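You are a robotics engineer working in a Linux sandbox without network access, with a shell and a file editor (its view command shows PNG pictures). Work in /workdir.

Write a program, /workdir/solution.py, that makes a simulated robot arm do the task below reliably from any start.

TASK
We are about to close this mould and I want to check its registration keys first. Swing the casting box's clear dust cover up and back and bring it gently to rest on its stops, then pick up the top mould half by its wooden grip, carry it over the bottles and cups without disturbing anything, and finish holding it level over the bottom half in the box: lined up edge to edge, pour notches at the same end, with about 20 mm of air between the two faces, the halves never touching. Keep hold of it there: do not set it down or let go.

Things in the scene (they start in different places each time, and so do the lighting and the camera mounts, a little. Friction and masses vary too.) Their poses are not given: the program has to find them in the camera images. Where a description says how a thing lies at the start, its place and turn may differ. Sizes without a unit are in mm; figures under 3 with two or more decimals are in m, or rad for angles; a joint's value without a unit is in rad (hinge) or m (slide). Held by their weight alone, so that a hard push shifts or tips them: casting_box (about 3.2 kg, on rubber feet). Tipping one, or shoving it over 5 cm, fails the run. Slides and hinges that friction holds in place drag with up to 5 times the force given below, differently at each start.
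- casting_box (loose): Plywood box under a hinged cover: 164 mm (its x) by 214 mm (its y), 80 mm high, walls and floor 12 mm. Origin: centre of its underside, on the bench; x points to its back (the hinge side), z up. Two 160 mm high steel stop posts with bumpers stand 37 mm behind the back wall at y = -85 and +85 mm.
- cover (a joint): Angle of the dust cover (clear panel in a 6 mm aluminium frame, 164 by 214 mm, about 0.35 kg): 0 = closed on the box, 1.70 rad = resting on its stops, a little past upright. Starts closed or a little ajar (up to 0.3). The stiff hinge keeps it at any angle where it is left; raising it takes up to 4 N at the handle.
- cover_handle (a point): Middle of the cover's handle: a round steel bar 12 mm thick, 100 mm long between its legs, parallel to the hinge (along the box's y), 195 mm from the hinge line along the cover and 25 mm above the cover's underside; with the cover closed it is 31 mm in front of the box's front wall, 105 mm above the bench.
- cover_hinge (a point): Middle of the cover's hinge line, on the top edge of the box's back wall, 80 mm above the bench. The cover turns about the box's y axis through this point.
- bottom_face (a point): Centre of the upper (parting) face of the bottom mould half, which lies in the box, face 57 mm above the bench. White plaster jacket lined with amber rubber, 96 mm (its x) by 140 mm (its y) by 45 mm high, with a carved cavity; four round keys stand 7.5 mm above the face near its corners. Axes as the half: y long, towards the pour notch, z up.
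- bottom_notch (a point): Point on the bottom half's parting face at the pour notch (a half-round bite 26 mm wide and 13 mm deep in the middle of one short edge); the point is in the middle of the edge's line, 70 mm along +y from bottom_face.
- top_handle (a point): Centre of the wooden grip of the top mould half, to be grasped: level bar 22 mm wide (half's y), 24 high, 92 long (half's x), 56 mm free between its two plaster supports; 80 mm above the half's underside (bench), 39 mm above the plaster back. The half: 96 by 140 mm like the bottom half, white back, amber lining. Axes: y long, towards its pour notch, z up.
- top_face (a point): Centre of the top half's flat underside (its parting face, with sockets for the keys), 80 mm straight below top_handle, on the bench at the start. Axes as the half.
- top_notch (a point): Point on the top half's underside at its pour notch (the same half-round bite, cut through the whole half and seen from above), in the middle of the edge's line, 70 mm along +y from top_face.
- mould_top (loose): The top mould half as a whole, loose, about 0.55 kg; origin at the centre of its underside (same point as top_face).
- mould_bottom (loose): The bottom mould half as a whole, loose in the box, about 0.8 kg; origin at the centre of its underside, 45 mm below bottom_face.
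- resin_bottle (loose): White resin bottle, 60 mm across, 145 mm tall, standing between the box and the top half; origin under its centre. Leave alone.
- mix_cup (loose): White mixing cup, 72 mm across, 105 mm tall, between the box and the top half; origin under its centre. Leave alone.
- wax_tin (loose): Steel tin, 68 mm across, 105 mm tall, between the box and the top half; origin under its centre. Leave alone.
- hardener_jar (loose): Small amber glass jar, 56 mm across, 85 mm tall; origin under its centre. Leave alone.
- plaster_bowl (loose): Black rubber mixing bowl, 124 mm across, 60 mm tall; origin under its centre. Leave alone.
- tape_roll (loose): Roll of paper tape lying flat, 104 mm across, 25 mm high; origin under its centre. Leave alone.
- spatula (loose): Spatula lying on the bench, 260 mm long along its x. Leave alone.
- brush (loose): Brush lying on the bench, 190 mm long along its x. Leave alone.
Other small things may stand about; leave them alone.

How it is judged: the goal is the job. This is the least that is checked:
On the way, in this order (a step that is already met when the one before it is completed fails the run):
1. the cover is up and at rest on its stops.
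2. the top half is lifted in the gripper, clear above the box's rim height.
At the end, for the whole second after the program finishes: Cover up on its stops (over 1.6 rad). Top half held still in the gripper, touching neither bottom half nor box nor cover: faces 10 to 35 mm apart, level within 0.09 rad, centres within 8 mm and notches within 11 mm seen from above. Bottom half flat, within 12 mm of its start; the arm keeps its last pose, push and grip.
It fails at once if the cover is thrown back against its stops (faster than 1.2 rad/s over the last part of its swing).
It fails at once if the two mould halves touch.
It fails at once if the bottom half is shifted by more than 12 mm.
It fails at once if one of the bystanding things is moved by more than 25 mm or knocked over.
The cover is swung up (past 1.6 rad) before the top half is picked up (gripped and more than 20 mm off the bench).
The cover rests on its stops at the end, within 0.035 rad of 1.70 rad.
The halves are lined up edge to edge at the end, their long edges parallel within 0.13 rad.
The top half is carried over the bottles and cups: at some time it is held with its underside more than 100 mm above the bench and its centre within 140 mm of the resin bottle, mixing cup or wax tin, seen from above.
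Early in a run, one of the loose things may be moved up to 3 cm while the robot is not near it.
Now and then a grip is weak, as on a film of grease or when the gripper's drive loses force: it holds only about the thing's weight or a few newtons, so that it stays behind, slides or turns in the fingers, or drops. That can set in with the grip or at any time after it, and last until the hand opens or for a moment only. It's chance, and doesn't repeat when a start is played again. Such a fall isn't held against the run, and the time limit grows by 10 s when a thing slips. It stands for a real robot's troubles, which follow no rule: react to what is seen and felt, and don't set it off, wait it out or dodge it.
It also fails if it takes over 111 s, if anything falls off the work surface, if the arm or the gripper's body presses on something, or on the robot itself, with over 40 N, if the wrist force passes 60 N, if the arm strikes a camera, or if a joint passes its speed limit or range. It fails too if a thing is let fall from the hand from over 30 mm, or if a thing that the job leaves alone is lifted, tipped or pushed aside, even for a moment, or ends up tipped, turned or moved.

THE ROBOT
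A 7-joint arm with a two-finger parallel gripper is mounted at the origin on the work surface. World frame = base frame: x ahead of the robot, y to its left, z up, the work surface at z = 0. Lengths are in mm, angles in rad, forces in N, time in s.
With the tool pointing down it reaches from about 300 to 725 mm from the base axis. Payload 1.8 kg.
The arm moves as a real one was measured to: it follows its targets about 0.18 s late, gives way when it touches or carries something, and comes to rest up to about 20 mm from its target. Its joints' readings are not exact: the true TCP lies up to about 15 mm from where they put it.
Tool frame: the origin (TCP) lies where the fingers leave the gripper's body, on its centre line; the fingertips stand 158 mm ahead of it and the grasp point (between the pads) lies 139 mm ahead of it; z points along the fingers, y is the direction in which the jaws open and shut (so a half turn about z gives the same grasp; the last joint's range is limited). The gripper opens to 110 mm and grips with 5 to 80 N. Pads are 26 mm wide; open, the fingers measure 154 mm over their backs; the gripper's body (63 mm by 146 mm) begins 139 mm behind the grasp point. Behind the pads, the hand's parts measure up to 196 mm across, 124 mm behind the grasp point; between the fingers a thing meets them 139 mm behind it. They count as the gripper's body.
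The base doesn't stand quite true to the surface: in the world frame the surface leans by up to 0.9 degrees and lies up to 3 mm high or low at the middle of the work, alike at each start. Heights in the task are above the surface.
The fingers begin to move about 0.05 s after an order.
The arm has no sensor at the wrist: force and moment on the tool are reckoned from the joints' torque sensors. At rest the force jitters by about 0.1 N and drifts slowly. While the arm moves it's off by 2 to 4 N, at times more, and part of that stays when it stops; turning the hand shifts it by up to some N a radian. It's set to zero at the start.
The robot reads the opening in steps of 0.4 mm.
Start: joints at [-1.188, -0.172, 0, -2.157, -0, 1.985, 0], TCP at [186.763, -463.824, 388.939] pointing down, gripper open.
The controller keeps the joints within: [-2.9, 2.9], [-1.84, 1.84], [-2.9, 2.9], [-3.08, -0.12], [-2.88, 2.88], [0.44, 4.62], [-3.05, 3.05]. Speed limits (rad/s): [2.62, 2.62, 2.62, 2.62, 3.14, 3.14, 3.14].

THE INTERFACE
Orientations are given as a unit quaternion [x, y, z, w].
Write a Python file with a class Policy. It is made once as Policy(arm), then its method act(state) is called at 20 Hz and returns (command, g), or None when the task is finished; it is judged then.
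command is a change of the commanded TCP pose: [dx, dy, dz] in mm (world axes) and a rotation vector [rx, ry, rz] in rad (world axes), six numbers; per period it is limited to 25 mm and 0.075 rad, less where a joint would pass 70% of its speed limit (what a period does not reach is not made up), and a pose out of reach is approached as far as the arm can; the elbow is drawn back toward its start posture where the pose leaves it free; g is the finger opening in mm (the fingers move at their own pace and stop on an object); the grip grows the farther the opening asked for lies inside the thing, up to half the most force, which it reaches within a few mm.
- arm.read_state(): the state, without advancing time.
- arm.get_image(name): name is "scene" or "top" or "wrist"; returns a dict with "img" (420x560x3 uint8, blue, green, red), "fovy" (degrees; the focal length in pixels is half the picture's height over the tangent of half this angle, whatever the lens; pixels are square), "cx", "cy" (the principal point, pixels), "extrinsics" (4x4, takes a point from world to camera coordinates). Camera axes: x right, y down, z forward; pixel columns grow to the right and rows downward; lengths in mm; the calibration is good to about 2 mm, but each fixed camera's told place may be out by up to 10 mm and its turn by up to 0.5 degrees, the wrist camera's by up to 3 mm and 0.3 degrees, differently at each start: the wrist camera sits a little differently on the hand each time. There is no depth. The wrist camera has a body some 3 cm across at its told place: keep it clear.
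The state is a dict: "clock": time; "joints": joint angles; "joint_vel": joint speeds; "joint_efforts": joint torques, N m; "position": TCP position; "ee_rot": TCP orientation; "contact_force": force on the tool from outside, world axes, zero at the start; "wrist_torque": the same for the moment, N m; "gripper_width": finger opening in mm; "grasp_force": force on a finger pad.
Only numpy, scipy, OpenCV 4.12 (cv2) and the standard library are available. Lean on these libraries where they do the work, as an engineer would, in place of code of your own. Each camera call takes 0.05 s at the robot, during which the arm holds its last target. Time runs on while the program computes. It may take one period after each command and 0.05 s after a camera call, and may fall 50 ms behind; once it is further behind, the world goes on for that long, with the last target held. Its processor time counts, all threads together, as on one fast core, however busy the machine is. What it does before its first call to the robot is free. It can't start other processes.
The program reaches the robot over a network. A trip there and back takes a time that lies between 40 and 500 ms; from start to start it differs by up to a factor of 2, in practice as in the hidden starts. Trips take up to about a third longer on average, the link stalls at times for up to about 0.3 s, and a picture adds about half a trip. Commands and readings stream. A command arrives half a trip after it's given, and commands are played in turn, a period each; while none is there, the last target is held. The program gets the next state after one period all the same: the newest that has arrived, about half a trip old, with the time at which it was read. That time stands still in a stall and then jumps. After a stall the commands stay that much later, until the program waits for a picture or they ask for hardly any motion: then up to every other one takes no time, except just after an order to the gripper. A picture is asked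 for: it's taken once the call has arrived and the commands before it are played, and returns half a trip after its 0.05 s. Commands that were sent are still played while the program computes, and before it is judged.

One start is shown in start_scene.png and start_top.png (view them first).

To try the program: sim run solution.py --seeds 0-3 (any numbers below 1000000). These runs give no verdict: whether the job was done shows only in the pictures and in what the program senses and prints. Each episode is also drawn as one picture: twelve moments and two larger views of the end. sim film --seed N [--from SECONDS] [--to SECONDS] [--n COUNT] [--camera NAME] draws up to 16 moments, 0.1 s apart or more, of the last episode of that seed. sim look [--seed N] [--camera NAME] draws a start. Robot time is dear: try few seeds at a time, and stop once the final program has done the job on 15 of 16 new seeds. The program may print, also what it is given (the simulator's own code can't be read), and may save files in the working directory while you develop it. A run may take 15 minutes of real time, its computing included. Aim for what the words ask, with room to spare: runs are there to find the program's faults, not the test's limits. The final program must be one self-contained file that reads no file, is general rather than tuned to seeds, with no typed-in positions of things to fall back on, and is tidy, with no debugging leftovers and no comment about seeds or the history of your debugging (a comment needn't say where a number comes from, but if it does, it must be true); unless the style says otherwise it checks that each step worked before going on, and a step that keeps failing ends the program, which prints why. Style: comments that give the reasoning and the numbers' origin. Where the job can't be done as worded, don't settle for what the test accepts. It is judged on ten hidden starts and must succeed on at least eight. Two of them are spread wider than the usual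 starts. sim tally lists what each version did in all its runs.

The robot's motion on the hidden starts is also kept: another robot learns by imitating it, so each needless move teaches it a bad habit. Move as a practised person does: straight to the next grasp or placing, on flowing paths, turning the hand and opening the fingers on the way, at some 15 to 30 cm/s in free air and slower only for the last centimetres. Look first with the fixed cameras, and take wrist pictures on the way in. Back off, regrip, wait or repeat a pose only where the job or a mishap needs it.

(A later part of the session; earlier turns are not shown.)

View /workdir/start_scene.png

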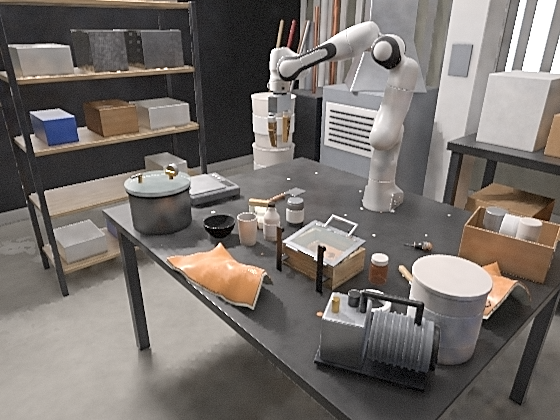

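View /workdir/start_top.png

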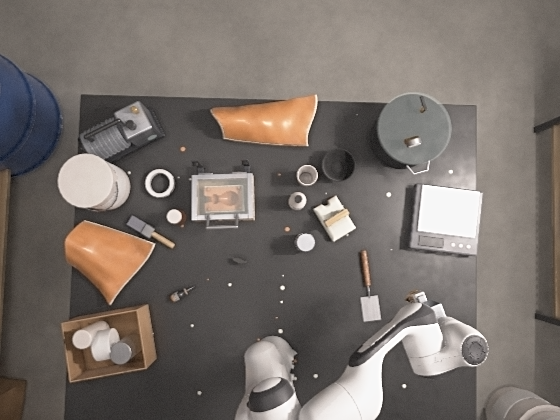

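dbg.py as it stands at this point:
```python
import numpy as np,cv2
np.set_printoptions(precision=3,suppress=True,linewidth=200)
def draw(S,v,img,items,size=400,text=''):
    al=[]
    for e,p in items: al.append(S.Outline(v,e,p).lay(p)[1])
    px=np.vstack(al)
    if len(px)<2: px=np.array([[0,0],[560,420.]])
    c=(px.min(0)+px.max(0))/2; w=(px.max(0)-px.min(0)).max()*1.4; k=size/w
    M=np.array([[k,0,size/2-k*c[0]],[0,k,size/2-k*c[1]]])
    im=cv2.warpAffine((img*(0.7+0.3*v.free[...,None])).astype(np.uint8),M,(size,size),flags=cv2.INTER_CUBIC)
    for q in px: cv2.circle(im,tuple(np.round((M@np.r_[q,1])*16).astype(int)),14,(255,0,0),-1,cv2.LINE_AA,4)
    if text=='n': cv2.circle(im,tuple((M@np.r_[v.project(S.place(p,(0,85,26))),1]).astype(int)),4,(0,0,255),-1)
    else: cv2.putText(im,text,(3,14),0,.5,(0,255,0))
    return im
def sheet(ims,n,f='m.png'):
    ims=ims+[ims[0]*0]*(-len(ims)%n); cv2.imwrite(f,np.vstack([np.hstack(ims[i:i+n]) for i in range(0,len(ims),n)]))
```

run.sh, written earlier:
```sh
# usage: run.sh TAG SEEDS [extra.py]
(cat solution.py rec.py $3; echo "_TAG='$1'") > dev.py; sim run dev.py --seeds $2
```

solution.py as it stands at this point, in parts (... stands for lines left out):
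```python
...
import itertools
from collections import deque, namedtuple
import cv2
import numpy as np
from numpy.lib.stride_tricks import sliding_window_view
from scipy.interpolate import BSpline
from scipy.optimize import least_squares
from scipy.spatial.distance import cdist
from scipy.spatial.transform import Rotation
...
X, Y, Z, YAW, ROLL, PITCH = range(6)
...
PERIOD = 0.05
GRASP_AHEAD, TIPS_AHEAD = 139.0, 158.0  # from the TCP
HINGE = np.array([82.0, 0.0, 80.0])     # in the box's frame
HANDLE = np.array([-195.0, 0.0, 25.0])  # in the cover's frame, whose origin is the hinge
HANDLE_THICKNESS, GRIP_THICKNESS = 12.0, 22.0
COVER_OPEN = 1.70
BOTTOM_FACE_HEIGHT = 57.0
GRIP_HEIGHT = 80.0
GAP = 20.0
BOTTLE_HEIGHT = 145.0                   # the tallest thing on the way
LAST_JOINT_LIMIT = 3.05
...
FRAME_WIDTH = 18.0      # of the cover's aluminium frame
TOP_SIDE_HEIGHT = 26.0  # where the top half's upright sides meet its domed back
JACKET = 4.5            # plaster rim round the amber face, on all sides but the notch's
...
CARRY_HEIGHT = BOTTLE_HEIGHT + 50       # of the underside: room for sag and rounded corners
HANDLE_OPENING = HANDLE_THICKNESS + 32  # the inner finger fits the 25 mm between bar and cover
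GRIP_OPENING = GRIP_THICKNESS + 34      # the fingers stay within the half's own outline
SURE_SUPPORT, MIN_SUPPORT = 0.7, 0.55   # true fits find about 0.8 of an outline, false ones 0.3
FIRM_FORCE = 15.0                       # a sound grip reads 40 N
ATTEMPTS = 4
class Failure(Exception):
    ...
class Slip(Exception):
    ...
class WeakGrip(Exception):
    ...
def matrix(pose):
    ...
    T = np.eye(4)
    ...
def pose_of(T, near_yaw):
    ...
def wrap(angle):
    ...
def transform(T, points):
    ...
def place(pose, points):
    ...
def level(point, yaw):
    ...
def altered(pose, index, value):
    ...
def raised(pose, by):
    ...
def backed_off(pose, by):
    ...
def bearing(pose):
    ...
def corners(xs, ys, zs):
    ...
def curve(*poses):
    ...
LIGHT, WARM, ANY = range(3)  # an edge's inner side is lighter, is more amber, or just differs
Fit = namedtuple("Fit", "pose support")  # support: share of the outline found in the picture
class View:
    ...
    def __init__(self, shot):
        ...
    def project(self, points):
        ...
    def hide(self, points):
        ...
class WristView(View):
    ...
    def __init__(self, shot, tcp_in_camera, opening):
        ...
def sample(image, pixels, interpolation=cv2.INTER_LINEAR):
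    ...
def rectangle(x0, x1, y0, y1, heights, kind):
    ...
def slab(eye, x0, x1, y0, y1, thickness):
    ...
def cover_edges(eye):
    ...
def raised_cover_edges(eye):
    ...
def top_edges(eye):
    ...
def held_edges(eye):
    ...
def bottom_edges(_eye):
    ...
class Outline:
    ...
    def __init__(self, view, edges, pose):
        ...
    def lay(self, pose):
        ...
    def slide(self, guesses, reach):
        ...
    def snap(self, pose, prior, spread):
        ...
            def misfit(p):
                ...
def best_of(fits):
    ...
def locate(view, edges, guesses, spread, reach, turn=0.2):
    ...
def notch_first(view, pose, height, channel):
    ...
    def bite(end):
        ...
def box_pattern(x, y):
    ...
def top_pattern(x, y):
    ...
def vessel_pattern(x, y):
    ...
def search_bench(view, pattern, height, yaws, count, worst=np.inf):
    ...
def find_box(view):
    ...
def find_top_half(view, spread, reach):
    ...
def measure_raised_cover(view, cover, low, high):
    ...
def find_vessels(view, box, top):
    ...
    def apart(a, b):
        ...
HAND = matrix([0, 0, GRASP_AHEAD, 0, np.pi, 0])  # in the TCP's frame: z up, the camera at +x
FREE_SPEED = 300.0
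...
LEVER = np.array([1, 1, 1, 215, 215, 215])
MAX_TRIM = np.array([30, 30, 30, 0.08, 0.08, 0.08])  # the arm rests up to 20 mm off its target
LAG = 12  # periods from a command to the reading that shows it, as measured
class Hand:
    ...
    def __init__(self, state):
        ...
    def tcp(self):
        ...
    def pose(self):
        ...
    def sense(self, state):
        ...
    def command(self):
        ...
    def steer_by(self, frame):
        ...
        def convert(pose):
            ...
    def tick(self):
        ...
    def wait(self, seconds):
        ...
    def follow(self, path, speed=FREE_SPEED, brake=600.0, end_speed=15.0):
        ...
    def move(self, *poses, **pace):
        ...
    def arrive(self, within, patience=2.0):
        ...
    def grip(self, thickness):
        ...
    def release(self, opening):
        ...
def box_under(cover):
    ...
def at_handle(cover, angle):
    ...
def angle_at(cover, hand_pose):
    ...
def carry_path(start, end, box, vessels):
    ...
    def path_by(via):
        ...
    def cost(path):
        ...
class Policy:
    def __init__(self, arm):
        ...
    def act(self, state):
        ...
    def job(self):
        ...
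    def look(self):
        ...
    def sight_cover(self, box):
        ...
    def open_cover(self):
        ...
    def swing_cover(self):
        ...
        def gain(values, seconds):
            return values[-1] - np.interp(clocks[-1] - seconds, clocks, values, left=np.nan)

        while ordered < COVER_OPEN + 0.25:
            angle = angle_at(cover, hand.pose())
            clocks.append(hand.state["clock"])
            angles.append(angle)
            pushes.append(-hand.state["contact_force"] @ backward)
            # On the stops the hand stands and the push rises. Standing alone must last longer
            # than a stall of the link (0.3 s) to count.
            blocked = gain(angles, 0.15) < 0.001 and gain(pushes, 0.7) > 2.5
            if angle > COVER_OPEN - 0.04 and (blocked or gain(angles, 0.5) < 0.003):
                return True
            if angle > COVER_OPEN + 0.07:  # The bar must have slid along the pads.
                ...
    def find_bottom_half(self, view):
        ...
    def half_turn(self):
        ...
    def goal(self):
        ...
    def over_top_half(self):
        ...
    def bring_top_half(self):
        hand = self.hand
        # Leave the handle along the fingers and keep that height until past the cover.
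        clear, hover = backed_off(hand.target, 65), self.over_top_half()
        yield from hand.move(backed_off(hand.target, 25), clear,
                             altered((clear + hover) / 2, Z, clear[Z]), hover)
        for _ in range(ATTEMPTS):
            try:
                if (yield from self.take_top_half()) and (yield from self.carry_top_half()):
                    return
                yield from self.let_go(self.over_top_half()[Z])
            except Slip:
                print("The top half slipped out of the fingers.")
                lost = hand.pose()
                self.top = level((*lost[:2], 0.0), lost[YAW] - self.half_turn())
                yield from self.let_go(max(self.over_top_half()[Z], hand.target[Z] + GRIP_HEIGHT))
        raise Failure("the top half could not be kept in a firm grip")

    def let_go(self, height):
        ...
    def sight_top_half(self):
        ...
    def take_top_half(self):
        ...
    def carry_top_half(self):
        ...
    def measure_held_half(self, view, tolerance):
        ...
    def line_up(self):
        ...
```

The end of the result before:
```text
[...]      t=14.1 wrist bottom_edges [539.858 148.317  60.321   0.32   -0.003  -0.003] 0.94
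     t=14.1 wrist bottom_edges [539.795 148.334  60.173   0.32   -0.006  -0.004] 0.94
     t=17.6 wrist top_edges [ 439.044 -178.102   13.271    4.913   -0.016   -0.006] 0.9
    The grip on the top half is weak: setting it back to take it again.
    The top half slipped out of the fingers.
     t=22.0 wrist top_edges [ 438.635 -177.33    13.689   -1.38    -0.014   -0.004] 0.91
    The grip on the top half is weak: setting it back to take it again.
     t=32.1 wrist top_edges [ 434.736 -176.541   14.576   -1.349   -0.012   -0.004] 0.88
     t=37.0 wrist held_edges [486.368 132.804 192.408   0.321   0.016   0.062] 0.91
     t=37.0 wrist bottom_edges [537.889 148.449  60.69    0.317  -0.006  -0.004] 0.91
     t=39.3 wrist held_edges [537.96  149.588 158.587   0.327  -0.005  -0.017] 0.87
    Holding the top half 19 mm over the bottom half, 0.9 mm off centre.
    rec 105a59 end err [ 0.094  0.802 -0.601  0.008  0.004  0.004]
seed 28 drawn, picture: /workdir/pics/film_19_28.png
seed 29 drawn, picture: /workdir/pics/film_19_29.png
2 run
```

```bash
cd /workdir; python3 chk.py data/i_*; sim film --seed 29 --from 21 --to 36 --n 16 --camera wrist; python3 - <<'E'
import pickle,numpy as np
np.set_printoptions(precision=1,suppress=True,linewidth=200)
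K=np.array([1,1,1,1e3,1e3,1e3])
L=pickle.load(open('data/i_105a59.pkl','rb'))['log']
for st,tg,tr,po,g,_ in L[::4]:
    if 19.5<st['clock']<32.5: print('%.2f'%st['clock'],tg[:4],po[:4],st['contact_force'],g,round(st['gripper_width'],1),round(st['grasp_force']))
L=pickle.load(open('data/i_a471df.pkl','rb'))['log']
for st,tg,tr,po,g,_ in L[::4]:
    if 20<st['clock']: print('%.2f'%st['clock'],(po-tg)*K,tr*K)
E
```

```text
i_105a59 q7 1.73 stop 1.694 w 0.11 dF -4.3 top rel bottom (via rim) [ 2.1 -0.3 17.9] [ 0.009  0.002 -0.013] 0.98 0.97 v_end 3.4
i_4c043e q7 2.85 stop 1.691 w 0.14 dF -6.0 top rel bottom (via rim) [ 1.4  0.7 20.2] [ 0.003 -0.002  0.004] 0.96 0.95 v_end 4.3
i_a471df q7 2.29 stop 1.680 w 0.14 dF -5.0 top rel bottom (via rim) [ 1.6 -0.3 21. ] [ 0.002 -0.004 -0.004] 0.94 0.96 v_end 4.1
i_c755de q7 1.70 stop 1.696 w 0.05 dF -3.0 top rel bottom (via rim) [ 2.5  0.6 20.1] [ 0.006  0.003 -0.01 ] 0.90 0.94 v_end 3.8
picture: /workdir/pics/part_0_29.png
19.61 [ 440.1 -177.4   90.3   -1.4] [ 437.5 -176.3   94.1   -1.4] [ 1.2 -1.4  0.6] 0.0 55.9 0
19.82 [ 440.1 -177.4   90.3   -1.4] [ 437.9 -176.4   93.2   -1.4] [ 1.  -1.7  0. ] 0.0 55.9 0
20.01 [ 440.5 -179.    16.3   -1.4] [ 438.9 -178.1   13.2   -1.4] [-0.6 -1.7  4.7] 0.0 20.0 40
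20.18 [ 440.5 -179.    52.3   -1.4] [ 438.9 -178.2   13.2   -1.4] [-0.6 -1.8  3.5] 0.0 20.0 40
20.42 [ 440.5 -179.   111.3   -1.4] [ 438.9 -178.3   13.3   -1.4] [ 0.6 -2.1  0.6] 0.0 28.4 0
20.62 [ 440.5 -179.   154.7   -1.4] [ 442.8 -179.9   24.1   -1.4] [ 0.6 -0.1 -3.4] 0.0 29.9 0
20.82 [ 440.5 -179.   126.7   -1.4] [ 445.9 -180.2   71.8   -1.4] [ 0.6 -1.8 -2. ] 0.0 29.9 0
20.98 [ 440.5 -179.    88.4   -1.4] [ 448.3 -180.4  128.4   -1.4] [ 0.7 -2.   1.4] 0.0 28.4 0
21.22 [ 440.1 -177.4  160.    -1.4] [ 445.6 -178.1  232.    -1.4] [ 1.2 -1.2  2.1] 56.0 0.4 0
21.43 [ 440.1 -177.4  172.    -1.4] [ 440.7 -176.5  190.4   -1.4] [ 1.8 -1.4 -1.1] 56.0 1.1 0
21.62 [ 440.6 -167.3  206.5   -1.4] [ 436.8 -175.6  157.2   -1.4] [ 0.4 -0.7 -1.6] 56.0 52.5 0
21.77 [ 441.7 -140.8  209.9   -1.4] [ 436.9 -175.9  155.4   -1.4] [ 1.1 -0.3 -1.1] 56.0 55.9 0
22.01 [ 442.  -132.9  210.    -1.4] [ 443.1 -177.   179.3   -1.4] [ 0.4 -3.  -0.3] 56.0 55.9 0
22.67 [ 441.4 -144.1  208.1   -1.4] [ 449.  -137.8  209.3   -1.3] [ 0.6 -1.3 -0. ] 56.0 55.9 0
22.88 [ 439.7 -174.7  182.8   -1.4] [ 448.8 -137.8  209.2   -1.3] [ 0.9 -0.9  0.2] 56.0 55.9 0
23.07 [ 439.6 -176.8  143.2   -1.4] [ 447.8 -141.   209.1   -1.4] [0.5 1.3 0.2] 56.0 55.9 0
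23.28 [ 439.6 -176.8  115.    -1.4] [ 439.6 -163.8  198.1   -1.4] [ 1.3 -1.2  1.1] 56.0 55.9 0
23.48 [ 439.6 -176.8   98.    -1.4] [ 435.4 -176.6  158.7   -1.4] [ 0.6 -2.3  0.1] 56.0 55.9 0
23.66 [ 439.6 -176.8   91.3   -1.4] [ 433.2 -175.7  125.4   -1.4] [-0.2  0.4 -0.7] 56.0 55.9 0
23.88 [ 439.6 -176.8   90.7   -1.4] [ 433.1 -175.7  103.2   -1.4] [ 0.4 -1.9 -0.3] 56.0 55.9 0
24.07 [ 439.6 -176.8   90.7   -1.4] [ 433.7 -175.7   95.4   -1.4] [ 0.1 -1.2 -0.2] 56.0 55.9 0
24.27 [ 439.6 -176.8   90.7   -1.4] [ 434.3 -175.5   93.5   -1.4] [-0.1 -0.9  0.5] 0.0 55.9 0
24.48 [ 439.6 -176.8   90.7   -1.4] [ 435.3 -175.2   93.7   -1.4] [ 0.4 -1.2  0.3] 0.0 46.9 0
24.68 [ 440.2 -179.8   30.4   -1.4] [ 436.9 -177.7   13.5   -1.4] [-0.8 -1.2  3.7] 0.0 20.0 40
24.89 [ 440.2 -179.8   81.4   -1.4] [ 436.9 -177.7   13.5   -1.4] [-0.8 -1.2  3. ] 0.0 20.0 40
25.05 [ 440.2 -179.8  141.4   -1.4] [ 437.1 -177.7   13.7   -1.4] [ 0.2 -1.6 -5.2] 0.0 20.0 40
25.29 [ 441.8 -168.7  198.1   -1.3] [ 436.5 -176.2   34.2   -1.4] [ 1.2 -0.7 -8.3] 0.0 20.0 40
25.49 [ 449.1 -117.6  203.6   -1. ] [ 441.7 -176.9   94.8   -1.4] [ 1.1 -2.4 -5.3] 0.0 20.0 40
25.68 [456.5 -66.4 203.6  -0.8] [ 444.1 -175.7  158.3   -1.4] [ 0.1 -3.3 -4.1] 0.0 20.0 40
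25.86 [463.8 -15.3 203.6  -0.5] [ 449.7 -152.9  195.3   -1.2] [-1.3 -1.5 -2.9] 0.0 20.0 40
26.09 [471.3  35.9 202.5  -0.2] [461.  -88.  196.1  -0.9] [-1.4  2.8 -5.1] 0.0 20.0 40
26.27 [479.2  86.2 198.3   0.1] [465.6 -39.8 193.3  -0.6] [-2.4  2.2 -5.7] 0.0 20.0 40
26.47 [485.5 121.9 177.    0.3] [467.1  10.2 191.   -0.3] [-3.9  2.6 -6.4] 0.0 20.0 40
26.68 [487.  130.2 146.7   0.3] [469.2  61.8 188.3  -0.1] [-6.2  3.3 -4.7] 0.0 20.0 4
26.89 [487.2 131.3 129.8   0.3] [474.2 109.3 178.5   0.2] [-7.7  4.  -3.2] 0.0 20.0 4
27.09 [486.9 129.8 149.7   0.3] [481.3 130.5 151.    0.3] [-7.9  1.4 -4.8] 0.0 20.0 4
27.29 [484.  113.3 188.4   0.2] [483.3 132.3 124.    0.3] [-8.7  1.1 -7.5] 0.0 20.0 4
27.48 [477.5  76.3 199.6   0. ] [484.  131.5 121.3   0.3] [-9.4  0.6 -7.9] 0.0 20.0 4
27.66 [471.7  38.9 202.3  -0.2] [489.5 126.9 144.    0.3] [-6.5  3.9 -6.7] 0.0 20.0 4
27.88 [466.2   1.4 203.4  -0.4] [490.4 100.  182.8   0.1] [-7.4  3.2 -5.3] 0.0 20.0 4
28.10 [460.8 -36.1 203.6  -0.6] [486.7  56.2 197.2  -0.1] [-5.9  2.8 -4.6] 0.0 20.0 4
28.28 [455.4 -73.7 203.6  -0.8] [480.5  20.2 195.3  -0.3] [-4.   4.3 -4.7] 0.0 20.0 4
28.48 [ 450.  -111.2  203.6   -1. ] [474.2 -17.7 193.9  -0.5] [-2.8  3.4 -5.4] 0.0 20.0 4
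28.68 [ 444.7 -148.7  203.6   -1.2] [468.4 -56.1 194.4  -0.7] [-2.4  3.1 -5.2] 0.0 20.0 4
28.90 [ 440.4 -178.7  180.8   -1.4] [461.  -97.6 194.7  -0.9] [-0.8  1.7 -4.4] 0.0 20.0 4
29.09 [ 440.2 -179.8  136.9   -1.4] [ 451.8 -133.1  194.6   -1.1] [ 0.9 -0.  -5.5] 0.0 20.0 4
29.29 [ 440.2 -179.8   96.7   -1.4] [ 439.3 -166.4  190.    -1.3] [ 0.7 -1.9 -4.4] 0.0 20.0 4
29.48 [ 440.2 -179.8   64.4   -1.4] [ 437.  -178.7  159.5   -1.3] [ 1.5 -1.  -4.2] 0.0 20.0 4
29.70 [ 440.2 -179.8   39.8   -1.4] [ 435.1 -176.7  104.9   -1.3] [-0.7  1.2 -8.3] 0.0 20.0 4
29.87 [ 440.2 -179.8   22.8   -1.4] [ 433.3 -175.9   73.1   -1.3] [-0.7 -0.6 -6.4] 0.0 20.0 4
30.05 [ 440.2 -179.8   13.2   -1.4] [ 432.8 -175.9   48.1   -1.4] [-0.1 -0.6 -5.8] 0.0 20.0 4
30.29 [ 440.2 -179.8   10.4   -1.4] [ 432.6 -176.2   24.6   -1.4] [ 2.2 -2.2 -3.9] 0.0 20.0 4
30.44 [ 440.2 -179.8   10.4   -1.4] [ 432.5 -176.8   14.8   -1.4] [-0.5 -2.7 -2.5] 0.0 20.0 4
30.70 [ 440.2 -179.8   10.4   -1.4] [ 434.5 -178.    13.6   -1.4] [-1.1 -1.2 -1.8] 0.0 20.0 4
30.89 [ 439.6 -176.8   90.7   -1.4] [ 435.1 -174.3   93.9   -1.4] [-1.1 -1.3 -1.9] 56.0 20.0 4
31.09 [ 439.6 -176.8   92.7   -1.4] [ 435.1 -174.4   93.9   -1.4] [-1.  -1.3 -1.9] 56.0 20.0 40
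31.27 [ 439.6 -176.8  120.7   -1.4] [ 436.3 -174.8   94.2   -1.4] [-0.2 -1.   0.7] 56.0 39.7 0
31.49 [ 439.6 -176.8  176.1   -1.4] [ 437.9 -175.9   94.7   -1.4] [-0.2 -1.9 -0.1] 56.0 55.9 0
31.68 [ 434.7 -153.7  207.1   -1.4] [ 442.1 -177.9  101.6   -1.4] [ 1.   0.3 -2.5] 56.0 55.9 0
31.89 [ 430.2 -133.1  209.9   -1.4] [ 445.9 -180.3  142.8   -1.4] [ 0.8  0.2 -2.7] 56.0 55.9 0
32.08 [ 429.1 -128.2  210.    -1.4] [ 447.6 -173.1  196.2   -1.4] [ 1.9 -1.7  1.1] 56.0 55.9 0
20.02 [ -44.3  -67.7   45.7 -317.2  -11.7   12.7] [ 7.2 -4.3  1.8  4.9 18.7 20.5]
20.23 [ -18.1  -26.7   32.1 -116.3   -3.1   19.7] [ 7.4 -4.1  2.1  4.7 18.9 20.1]
20.93 [-19.8   4.4 -14.5  -7.8  -2.1  51. ] [ 7.9 -3.1  4.4  6.4 19.4 13.3]
21.16 [-41.8  17.6 -14.   -3.8  -0.7  62.3] [ 8.6 -1.8  7.5  8.9 20.1  3.3]
21.35 [-51.   22.8  -2.6  -2.1   2.4  63.5] [ 9.  -0.4 10.3 11.3 20.4 -5.6]
21.56 [-33.2  11.4  18.1  -3.7   5.3  40.9] [ 9.4  0.5 11.4 12.6 20.2 -9.8]
21.72 [-15.7   2.3  28.4  -5.4   7.6  22.8] [  9.8   1.   11.9  13.4  19.6 -11.7]
21.96 [-2.2 -1.6 18.8 -4.6  8.4 11.8] [ 10.3   1.3  12.   14.2  18.3 -13.5]
22.08 [-0.8  0.1 10.6 -0.8  6.6 14.2] [ 10.4   1.4  12.   14.5  17.4 -15.2]
22.35 [ 1.4  2.6  1.   5.1  4.9 14.5] [ 10.2   0.9  12.   13.7  16.3 -18.3]
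22.57 [ 1.9  2.5  0.1  6.8  3.8 13.2] [  9.8   0.3  12.   12.2  15.3 -21.5]
22.76 [ 2.3  2.3  0.1  8.4  2.9 11.2] [  9.3  -0.2  12.   10.4  14.5 -24.4]
22.97 [ 2.9  2.  -0.  10.5  1.9  8.6] [  8.7  -0.7  12.    8.   14.  -26.8]
23.14 [ 3.1  1.6 -0.7 12.   0.9  6.6] [  7.9  -1.1  12.1   5.3  13.6 -28.5]
23.36 [ 3.1  1.  -1.7 13.4 -0.2  4.8] [  7.2  -1.4  12.4   2.2  13.6 -29.8]
23.55 [ 3.   0.7 -2.4 14.3 -1.   3.7] [  6.5  -1.6  12.9  -1.2  13.8 -30.8]
23.74 [ 2.9  0.4 -3.1 14.7 -1.5  3. ] [  5.8  -1.7  13.6  -4.7  14.1 -31.6]
23.96 [ 2.7  0.2 -3.5 14.7 -1.9  2.7] [  5.1  -1.8  14.4  -8.2  14.5 -32.3]
24.16 [ 2.5  0.  -3.5 12.5 -2.1  2.2] [  4.5  -1.8  15.3 -11.4  15.  -32.8]
24.32 [ 2.  -0.  -2.9  9.7 -2.1  1.5] [  4.   -1.8  16.  -14.   15.5 -33.3]
24.53 [ 1.4 -0.1 -1.9  6.1 -1.6  0.2] [  3.6  -1.8  16.5 -15.7  15.9 -33.4]
```

```bash
cd /workdir; python3 - <<'E'
s=open('solution.py').read()
def rep(a,b):
    global s
    assert s.count(a)==1,a
    s=s.replace(a,b)
rep('''            if angle > COVER_OPEN - 0.04 and (blocked or gain(angles, 0.5) < 0.003):
                return True
''','''            # From rest the same happens until the orders lead by enough to break the hinge free.
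            under_way = angle - angles[0] > 0.01 or ordered - angle > 0.09
            if under_way and (blocked or gain(angles, 0.5) < 0.003):
                return angle > COVER_OPEN - 0.04  # By the joints, the stops are at 1.68 to 1.73.
''')
rep('''                self.top = level((*lost[:2], 0.0), lost[YAW] - self.half_turn())
''','''                self.top = level((*lost[:2], 0.0), lost[YAW] - self.half_turn())
                if np.linalg.norm((lost - self.bottom)[:2]) < 80:  # It has fallen into the box.
                    self.top[Z], self.vessels = self.bottom[Z] + 10, []
''')
open('solution.py','w').write(s)
E
sh run.sh d 200-207 | grep -v "t=.*bottom\|drawn"; python3 chk.py data/d_*
```

```text
seed 200: ran (25.08 s, 0.34 s of it while the program computed)
  peaks (forces smoothed over 0.04 s; joint_speed as a share of its limit): {'wrist_N': 13.64, 'joint_speed': 0.32}
  printed:
     t=3.5 wrist cover_edges [633.342 -12.791  79.771  -0.138  -0.015   0.3  ] 0.78
     t=10.8 wrist raised_cover_edges [632.267 -10.225  86.547  -0.132  -0.018   1.709] 0.81
     t=13.4 wrist top_edges [ 522.826 -367.972   11.076    6.149   -0.031    0.006] 0.88
     t=18.6 wrist held_edges [493.674  12.313 190.104  -0.143  -0.02    0.02 ] 0.81
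     t=22.7 wrist held_edges [555.812   2.741 157.191  -0.135  -0.005  -0.024] 0.83
    Holding the top half 19 mm over the bottom half, 1.5 mm off centre.
    rec f3105e end err [ 1.255 -1.506 -0.136  0.002 -0.003 -0.006]
seed 201: ran (36.4 s, 2.02 s of it while the program computed)
  peaks (forces smoothed over 0.04 s; joint_speed as a share of its limit): {'wrist_N': 20.07, 'joint_speed': 0.45}
  printed:
     t=3.7 wrist cover_edges [675.95  237.337  83.17    0.105  -0.008   0.273] 0.71
     t=10.2 wrist raised_cover_edges [675.673 238.455  75.283   0.108  -0.005   1.718] 0.67
     t=10.2 wrist raised_cover_edges [675.403 240.011  94.803   0.104   0.008   0.178] 0.81
    The cover is at 0.18 rad: taking the handle again.
     t=21.1 wrist raised_cover_edges [675.839 244.137  95.377   0.118   0.044   1.704] 0.6
     t=21.1 wrist raised_cover_edges [678.171 245.049  86.702   0.112   0.006   1.651] 0.83
     t=26.2 wrist top_edges [ 458.641 -371.751   11.31     3.928   -0.003   -0.012] 0.89
     t=32.3 wrist held_edges [539.126 231.093 194.005   0.099   0.014   0.07 ] 0.8
     t=34.3 wrist held_edges [592.506 233.726 157.529   0.112  -0.004  -0.021] 0.81
    Holding the top half 20 mm over the bottom half, 0.9 mm off centre.
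    rec 6fded3 end err [ 0.576  0.768 -0.444  0.002  0.     0.006]
seed 202: ran (24.09 s, 0.34 s of it while the program computed)
  peaks (forces smoothed over 0.04 s; joint_speed as a share of its limit): {'wrist_N': 11.96, 'joint_speed': 0.61}
  printed:
     t=3.5 wrist cover_edges [698.194  60.121  83.276  -0.262  -0.015   0.064] 0.87
     t=10.8 wrist raised_cover_edges [700.596  64.572  76.658  -0.264  -0.014   1.712] 0.92
     t=13.8 wrist top_edges [ 454.091 -314.947    9.669    2.12     0.015    0.013] 0.89
     t=19.4 wrist held_edges [567.041  96.248 193.385  -0.229   0.      0.047] 0.73
     t=21.7 wrist held_edges [618.895  88.574 159.366  -0.235  -0.028   0.003] 0.77
    Holding the top half 21 mm over the bottom half, 1.2 mm off centre.
    rec 2813e6 end err [ 1.388 -1.299  0.402  0.001 -0.007  0.001]
seed 203: ran (23.37 s, 0.35 s of it while the program computed)
  peaks (forces smoothed over 0.04 s; joint_speed as a share of its limit): {'wrist_N': 9.55, 'joint_speed': 0.34}
  printed:
     t=3.5 wrist cover_edges [635.603 171.859  83.969  -0.359  -0.007   0.174] 0.71
     t=10.4 wrist raised_cover_edges [634.705 175.629  82.009  -0.349  -0.009   1.703] 0.79
     t=13.1 wrist top_edges [ 531.653 -265.048    9.909    5.374   -0.023   -0.004] 0.88
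     t=18.8 wrist held_edges [498.744 226.011 183.154  -0.322  -0.014   0.05 ] 0.77
     t=21.3 wrist held_edges [555.857 209.676 155.462  -0.357  -0.013   0.005] 0.73
    Holding the top half 18 mm over the bottom half, 0.9 mm off centre.
    rec 678024 end err [ 0.402  0.406 -1.729  0.001 -0.002  0.001]
seed 204: ran (23.37 s, 0.36 s of it while the program computed)
  peaks (forces smoothed over 0.04 s; joint_speed as a share of its limit): {'wrist_N': 14.54, 'joint_speed': 0.32}
  printed:
     t=3.4 wrist cover_edges [620.612  37.468  82.478  -0.37   -0.006   0.303] 0.71
     t=10.1 wrist raised_cover_edges [622.346  40.829  83.545  -0.367  -0.011   1.698] 0.75
     t=12.8 wrist top_edges [ 491.126 -331.638   10.453    0.188   -0.025    0.018] 0.86
     t=18.3 wrist held_edges [484.431  92.48  193.251  -0.358  -0.021   0.005] 0.87
     t=21.1 wrist held_edges [541.81   70.395 156.785  -0.384  -0.015  -0.034] 0.83
    Holding the top half 19 mm over the bottom half, 0.4 mm off centre.
    rec 300337 end err [-0.114 -0.263 -1.03  -0.001 -0.001 -0.   ]
seed 205: ran (22.94 s, 0.36 s of it while the program computed)
  peaks (forces smoothed over 0.04 s; joint_speed as a share of its limit): {'wrist_N': 11.41, 'joint_speed': 0.58}
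  printed:
     t=3.4 wrist cover_edges [589.732 191.141  86.023   0.079  -0.018   0.114] 0.76
     t=10.7 wrist raised_cover_edges [590.328 196.308  78.993   0.068  -0.02    1.709] 0.7
     t=13.2 wrist top_edges [ 468.624 -149.763   12.193    2.119    0.008    0.006] 0.88
     t=18.5 wrist held_edges [451.122 185.661 191.127   0.056  -0.021   0.046] 0.79
     t=20.8 wrist held_edges [511.758 185.072 159.733   0.042  -0.01   -0.001] 0.82
    Holding the top half 19 mm over the bottom half, 1.4 mm off centre.
    rec 67479f end err [ 0.647  1.161 -1.381  0.    -0.001  0.006]
seed 206: ran (27.5 s, 0.34 s of it while the program computed)
  peaks (forces smoothed over 0.04 s; joint_speed as a share of its limit): {'wrist_N': 12.92, 'joint_speed': 0.63}
  printed:
     t=3.9 wrist cover_edges [602.733 257.39   81.39    0.513  -0.027   0.198] 0.78
     t=11.3 wrist raised_cover_edges [604.05  260.498  75.678   0.508  -0.019   1.727] 0.85
     t=16.3 wrist top_edges [ 559.922 -260.048    8.998    3.394    0.011   -0.001] 0.93
     t=23.2 wrist held_edges [492.358 187.217 195.259   0.537   0.032   0.063] 0.89
     t=25.3 wrist held_edges [535.334 216.215 157.711   0.559  -0.004   0.005] 0.91
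    Holding the top half 20 mm over the bottom half, 1.3 mm off centre.
    rec 2edcf0 end err [-0.521  0.174 -0.172  0.016  0.009  0.007]
seed 207: ran (27.25 s, 0.35 s of it while the program computed)
  peaks (forces smoothed over 0.04 s; joint_speed as a share of its limit): {'wrist_N': 11.32, 'joint_speed': 0.63}
  printed:
     t=3.7 wrist cover_edges [691.843 155.253  81.764   0.345  -0.013   0.213] 0.72
     t=11.0 wrist raised_cover_edges [691.816 160.299  76.414   0.338  -0.02    1.724] 0.81
     t=15.8 wrist top_edges [ 573.75  -293.796   12.677    3.199    0.02    -0.003] 0.91
     t=22.7 wrist held_edges [565.616 118.126 192.121   0.304   0.038   0.067] 0.89
     t=25.1 wrist held_edges [621.403 132.777 158.657   0.327  -0.012  -0.021] 0.87
    Holding the top half 20 mm over the bottom half, 0.6 mm off centre.
    rec f64ff6 end err [ 0.599 -0.156 -0.259  0.008  0.001  0.005]
8 run
d_2813e6 q7 2.78 stop 1.710 w 0.04 dF -3.9 top rel bottom (via rim) [-5.1 -1.5 21.2] [-0.006 -0.014  0.009] 0.90 0.98 v_end 3.9
d_2edcf0 q7 2.43 stop 1.717 w 0.04 dF -2.8 top rel bottom (via rim) [-1.9 -0.6 19.7] [0.021 0.006 0.007] 0.91 0.97 v_end 4.9
d_300337 q7 1.25 stop 1.712 w 0.10 dF -3.3 top rel bottom (via rim) [ 3.2 -0.6 19.4] [ 0.009 -0.006 -0.029] 0.97 0.97 v_end 3.3
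d_67479f q7 2.48 stop 1.711 w 0.04 dF -2.9 top rel bottom (via rim) [ 0.8  1.  20.2] [-0.    -0.003  0.005] 0.83 0.96 v_end 3.2
d_678024 q7 0.92 stop 1.703 w 0.04 dF -2.5 top rel bottom (via rim) [-0.7  0.7 19.5] [-0.007 -0.006  0.01 ] 0.97 0.99 v_end 4.2
d_6fded3 q7 1.75 stop 1.741 w 0.04 dF -3.6 top rel bottom (via rim) [ 2.1 -0.2 20.3] [ 0.002  0.003 -0.013] 0.96 1.00 v_end 4.7
d_f3105e q7 1.66 stop 1.718 w 0.04 dF -2.7 top rel bottom (via rim) [ 2.6 -1.3 21.6] [-0.003 -0.006 -0.02 ] 0.80 0.97 v_end 4.2
d_f64ff6 q7 2.58 stop 1.715 w 0.05 dF -4.3 top rel bottom (via rim) [ 2.2 -1.7 19.4] [ 0.002  0.002 -0.019] 0.97 0.98 v_end 4.3
```

View /workdir/m.png

```bash
cd /workdir; cat > t8.py <<'E'
import solution as S; from solution import *; from dbg import *
import pickle,glob
def e2(eye):
    E=raised_cover_edges(eye); return E+E[-4:]*3
for fn in sorted(glob.glob('data/[cdi]_*')):
    R=pickle.load(open(fn,'rb')); F=[f for f in R['fits'] if f[0]>1]; cov=F[0][3]
    for i,f in {f[0]:f for f in F if f[1]=='raised_cover_edges'}.items():
        v=View(R['shots'][i][1]); v.free=f[5]; out=[]
        for e in (raised_cover_edges,e2):
            r=np.array([(lambda q:(q.pose[5],q.support))(locate(v,e,[altered(cov,5,a)],(3,3,3,.02,.015,.2),0)) for a in np.arange(0,1.76,.025)])
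            b=r[r[:,1].argmax()]; o=r[abs(r[:,0]-b[0])>.12]; out+=[b,o[o[:,1].argmax()]]
        print(fn,i,*out)
R=pickle.load(open('data/d_2813e6.pkl','rb'))
for f in R['fits'][2:]: print(f[1],f[3],f[4])
cv2.imwrite('m2.png',np.hstack([cv2.resize(s[1]['img'][60:300,170:450],None,fx=3.4,fy=3.4,interpolation=cv2.INTER_CUBIC) for s in R['shots'][-2:]]))
def rim(eye): return [e for i,e in enumerate(rectangle(-82,82,-107,107,80,WARM)) if i]+rectangle(-70,70,-95,95,80,ANY)
print(box_under(R['fits'][1][3]))
for f in R['fits'][-2:]:
    v=View(R['shots'][f[0]][1]); v.free=f[5]
    print(locate(v,rim,[box_under(R['fits'][1][3])],(5,5,5,.03,.005,.005),0))
E
python3 t8.py
```

View /workdir/m2.png

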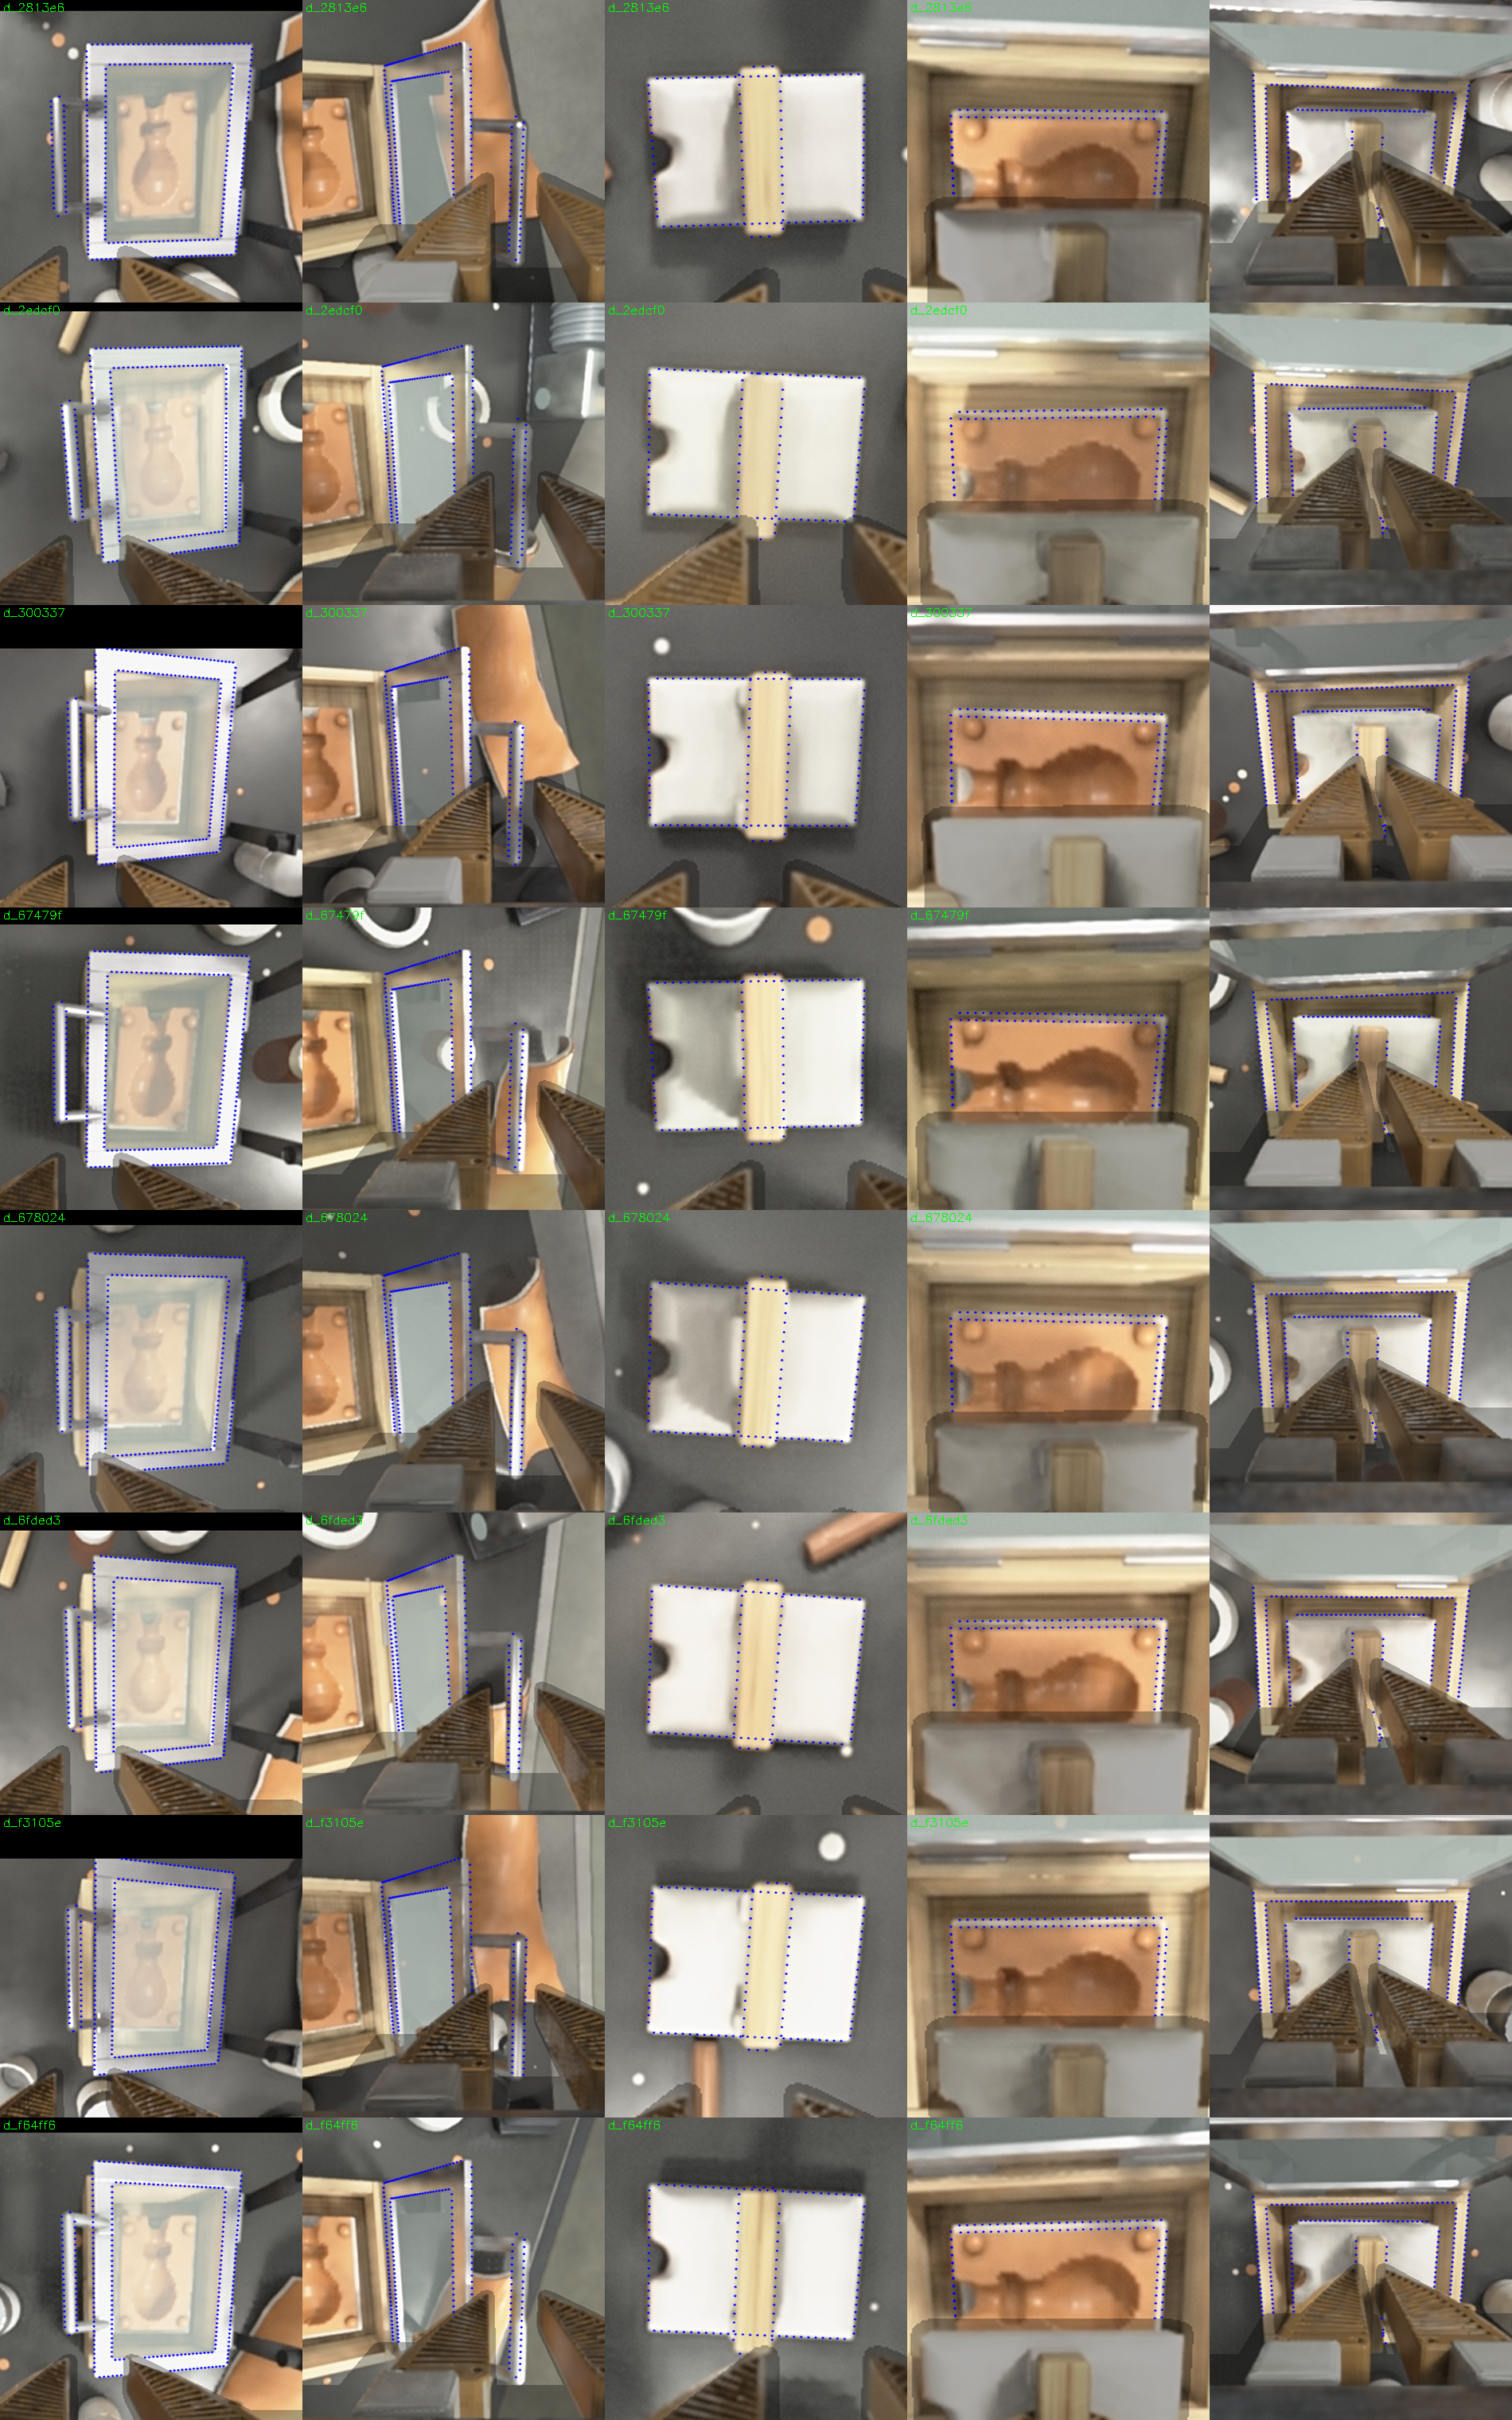

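```text
data/c_25e6c1.pkl 3 [1.714 0.846] [0.236 0.796] [1.722 0.81 ] [0.236 0.796]
data/c_402b85.pkl 3 [1.692 0.834] [0.105 0.813] [0.105 0.813] [1.641 0.787]
data/c_7c39d2.pkl 3 [0.137 0.865] [1.708 0.754] [0.137 0.865] [1.709 0.755]
data/c_b825a0.pkl 3 [0.146 0.817] [1.664 0.713] [0.146 0.817] [1.276 0.697]
data/d_2813e6.pkl 3 [1.711 0.911] [0.161 0.822] [0.161 0.822] [1.692 0.809]
data/d_2edcf0.pkl 3 [1.719 0.821] [0.216 0.731] [0.216 0.731] [0.006 0.719]
data/d_300337.pkl 3 [0.19  0.847] [1.698 0.755] [0.19  0.847] [0.031 0.704]
data/d_67479f.pkl 3 [0.018 0.78 ] [0.151 0.732] [0.018 0.78 ] [1.697 0.749]
data/d_678024.pkl 3 [1.697 0.791] [0.194 0.689] [1.696 0.825] [0.194 0.689]
data/d_6fded3.pkl 3 [0.178 0.81 ] [1.661 0.775] [0.178 0.81 ] [1.276 0.742]
data/d_6fded3.pkl 4 [0.237 0.769] [1.359 0.687] [0.237 0.769] [1.22 0.68]
data/d_f3105e.pkl 3 [1.727 0.848] [0.231 0.747] [1.729 0.834] [0.231 0.747]
data/d_f64ff6.pkl 3 [1.727 0.831] [0.161 0.816] [0.161 0.816] [1.727 0.763]
data/i_105a59.pkl 3 [0.227 0.891] [0.106 0.724] [0.223 0.918] [0.397 0.692]
data/i_105a59.pkl 4 [1.719 0.848] [0.137 0.844] [1.718 0.86 ] [0.137 0.844]
data/i_4c043e.pkl 3 [1.698 0.869] [0.159 0.789] [1.719 0.847] [0.159 0.789]
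data/i_a471df.pkl 3 [1.713 0.811] [0.018 0.806] [1.71  0.843] [0.018 0.806]
data/i_c755de.pkl 3 [1.708 0.857] [0.128 0.811] [1.706 0.869] [0.128 0.811]
raised_cover_edges [700.596  64.572  76.658  -0.264  -0.014   1.712] 0.9154929577464789
bottom_edges [619.421  84.966  55.736  -0.229  -0.009  -0.002] 0.9655172413793104
bottom_edges [619.399  84.998  55.807  -0.229  -0.014  -0.006] 0.9655172413793104
top_edges [ 454.091 -314.947    9.669    2.12     0.015    0.013] 0.8923076923076924
held_edges [567.041  96.248 193.385  -0.229   0.      0.047] 0.7272727272727273
bottom_edges [617.997  87.067  58.711  -0.23   -0.014  -0.007] 0.9139784946236559
held_edges [618.895  88.574 159.366  -0.235  -0.028   0.003] 0.765625
[618.989  81.346   3.276  -0.262   0.      0.   ]
Fit(pose=array([619.131,  86.488,   4.855,  -0.263,  -0.001,  -0.   ]), support=np.float64(0.96))
Fit(pose=array([617.031,  81.388,  -7.36 ,  -0.261,  -0.   ,   0.001]), support=np.float64(0.7481481481481481))
```

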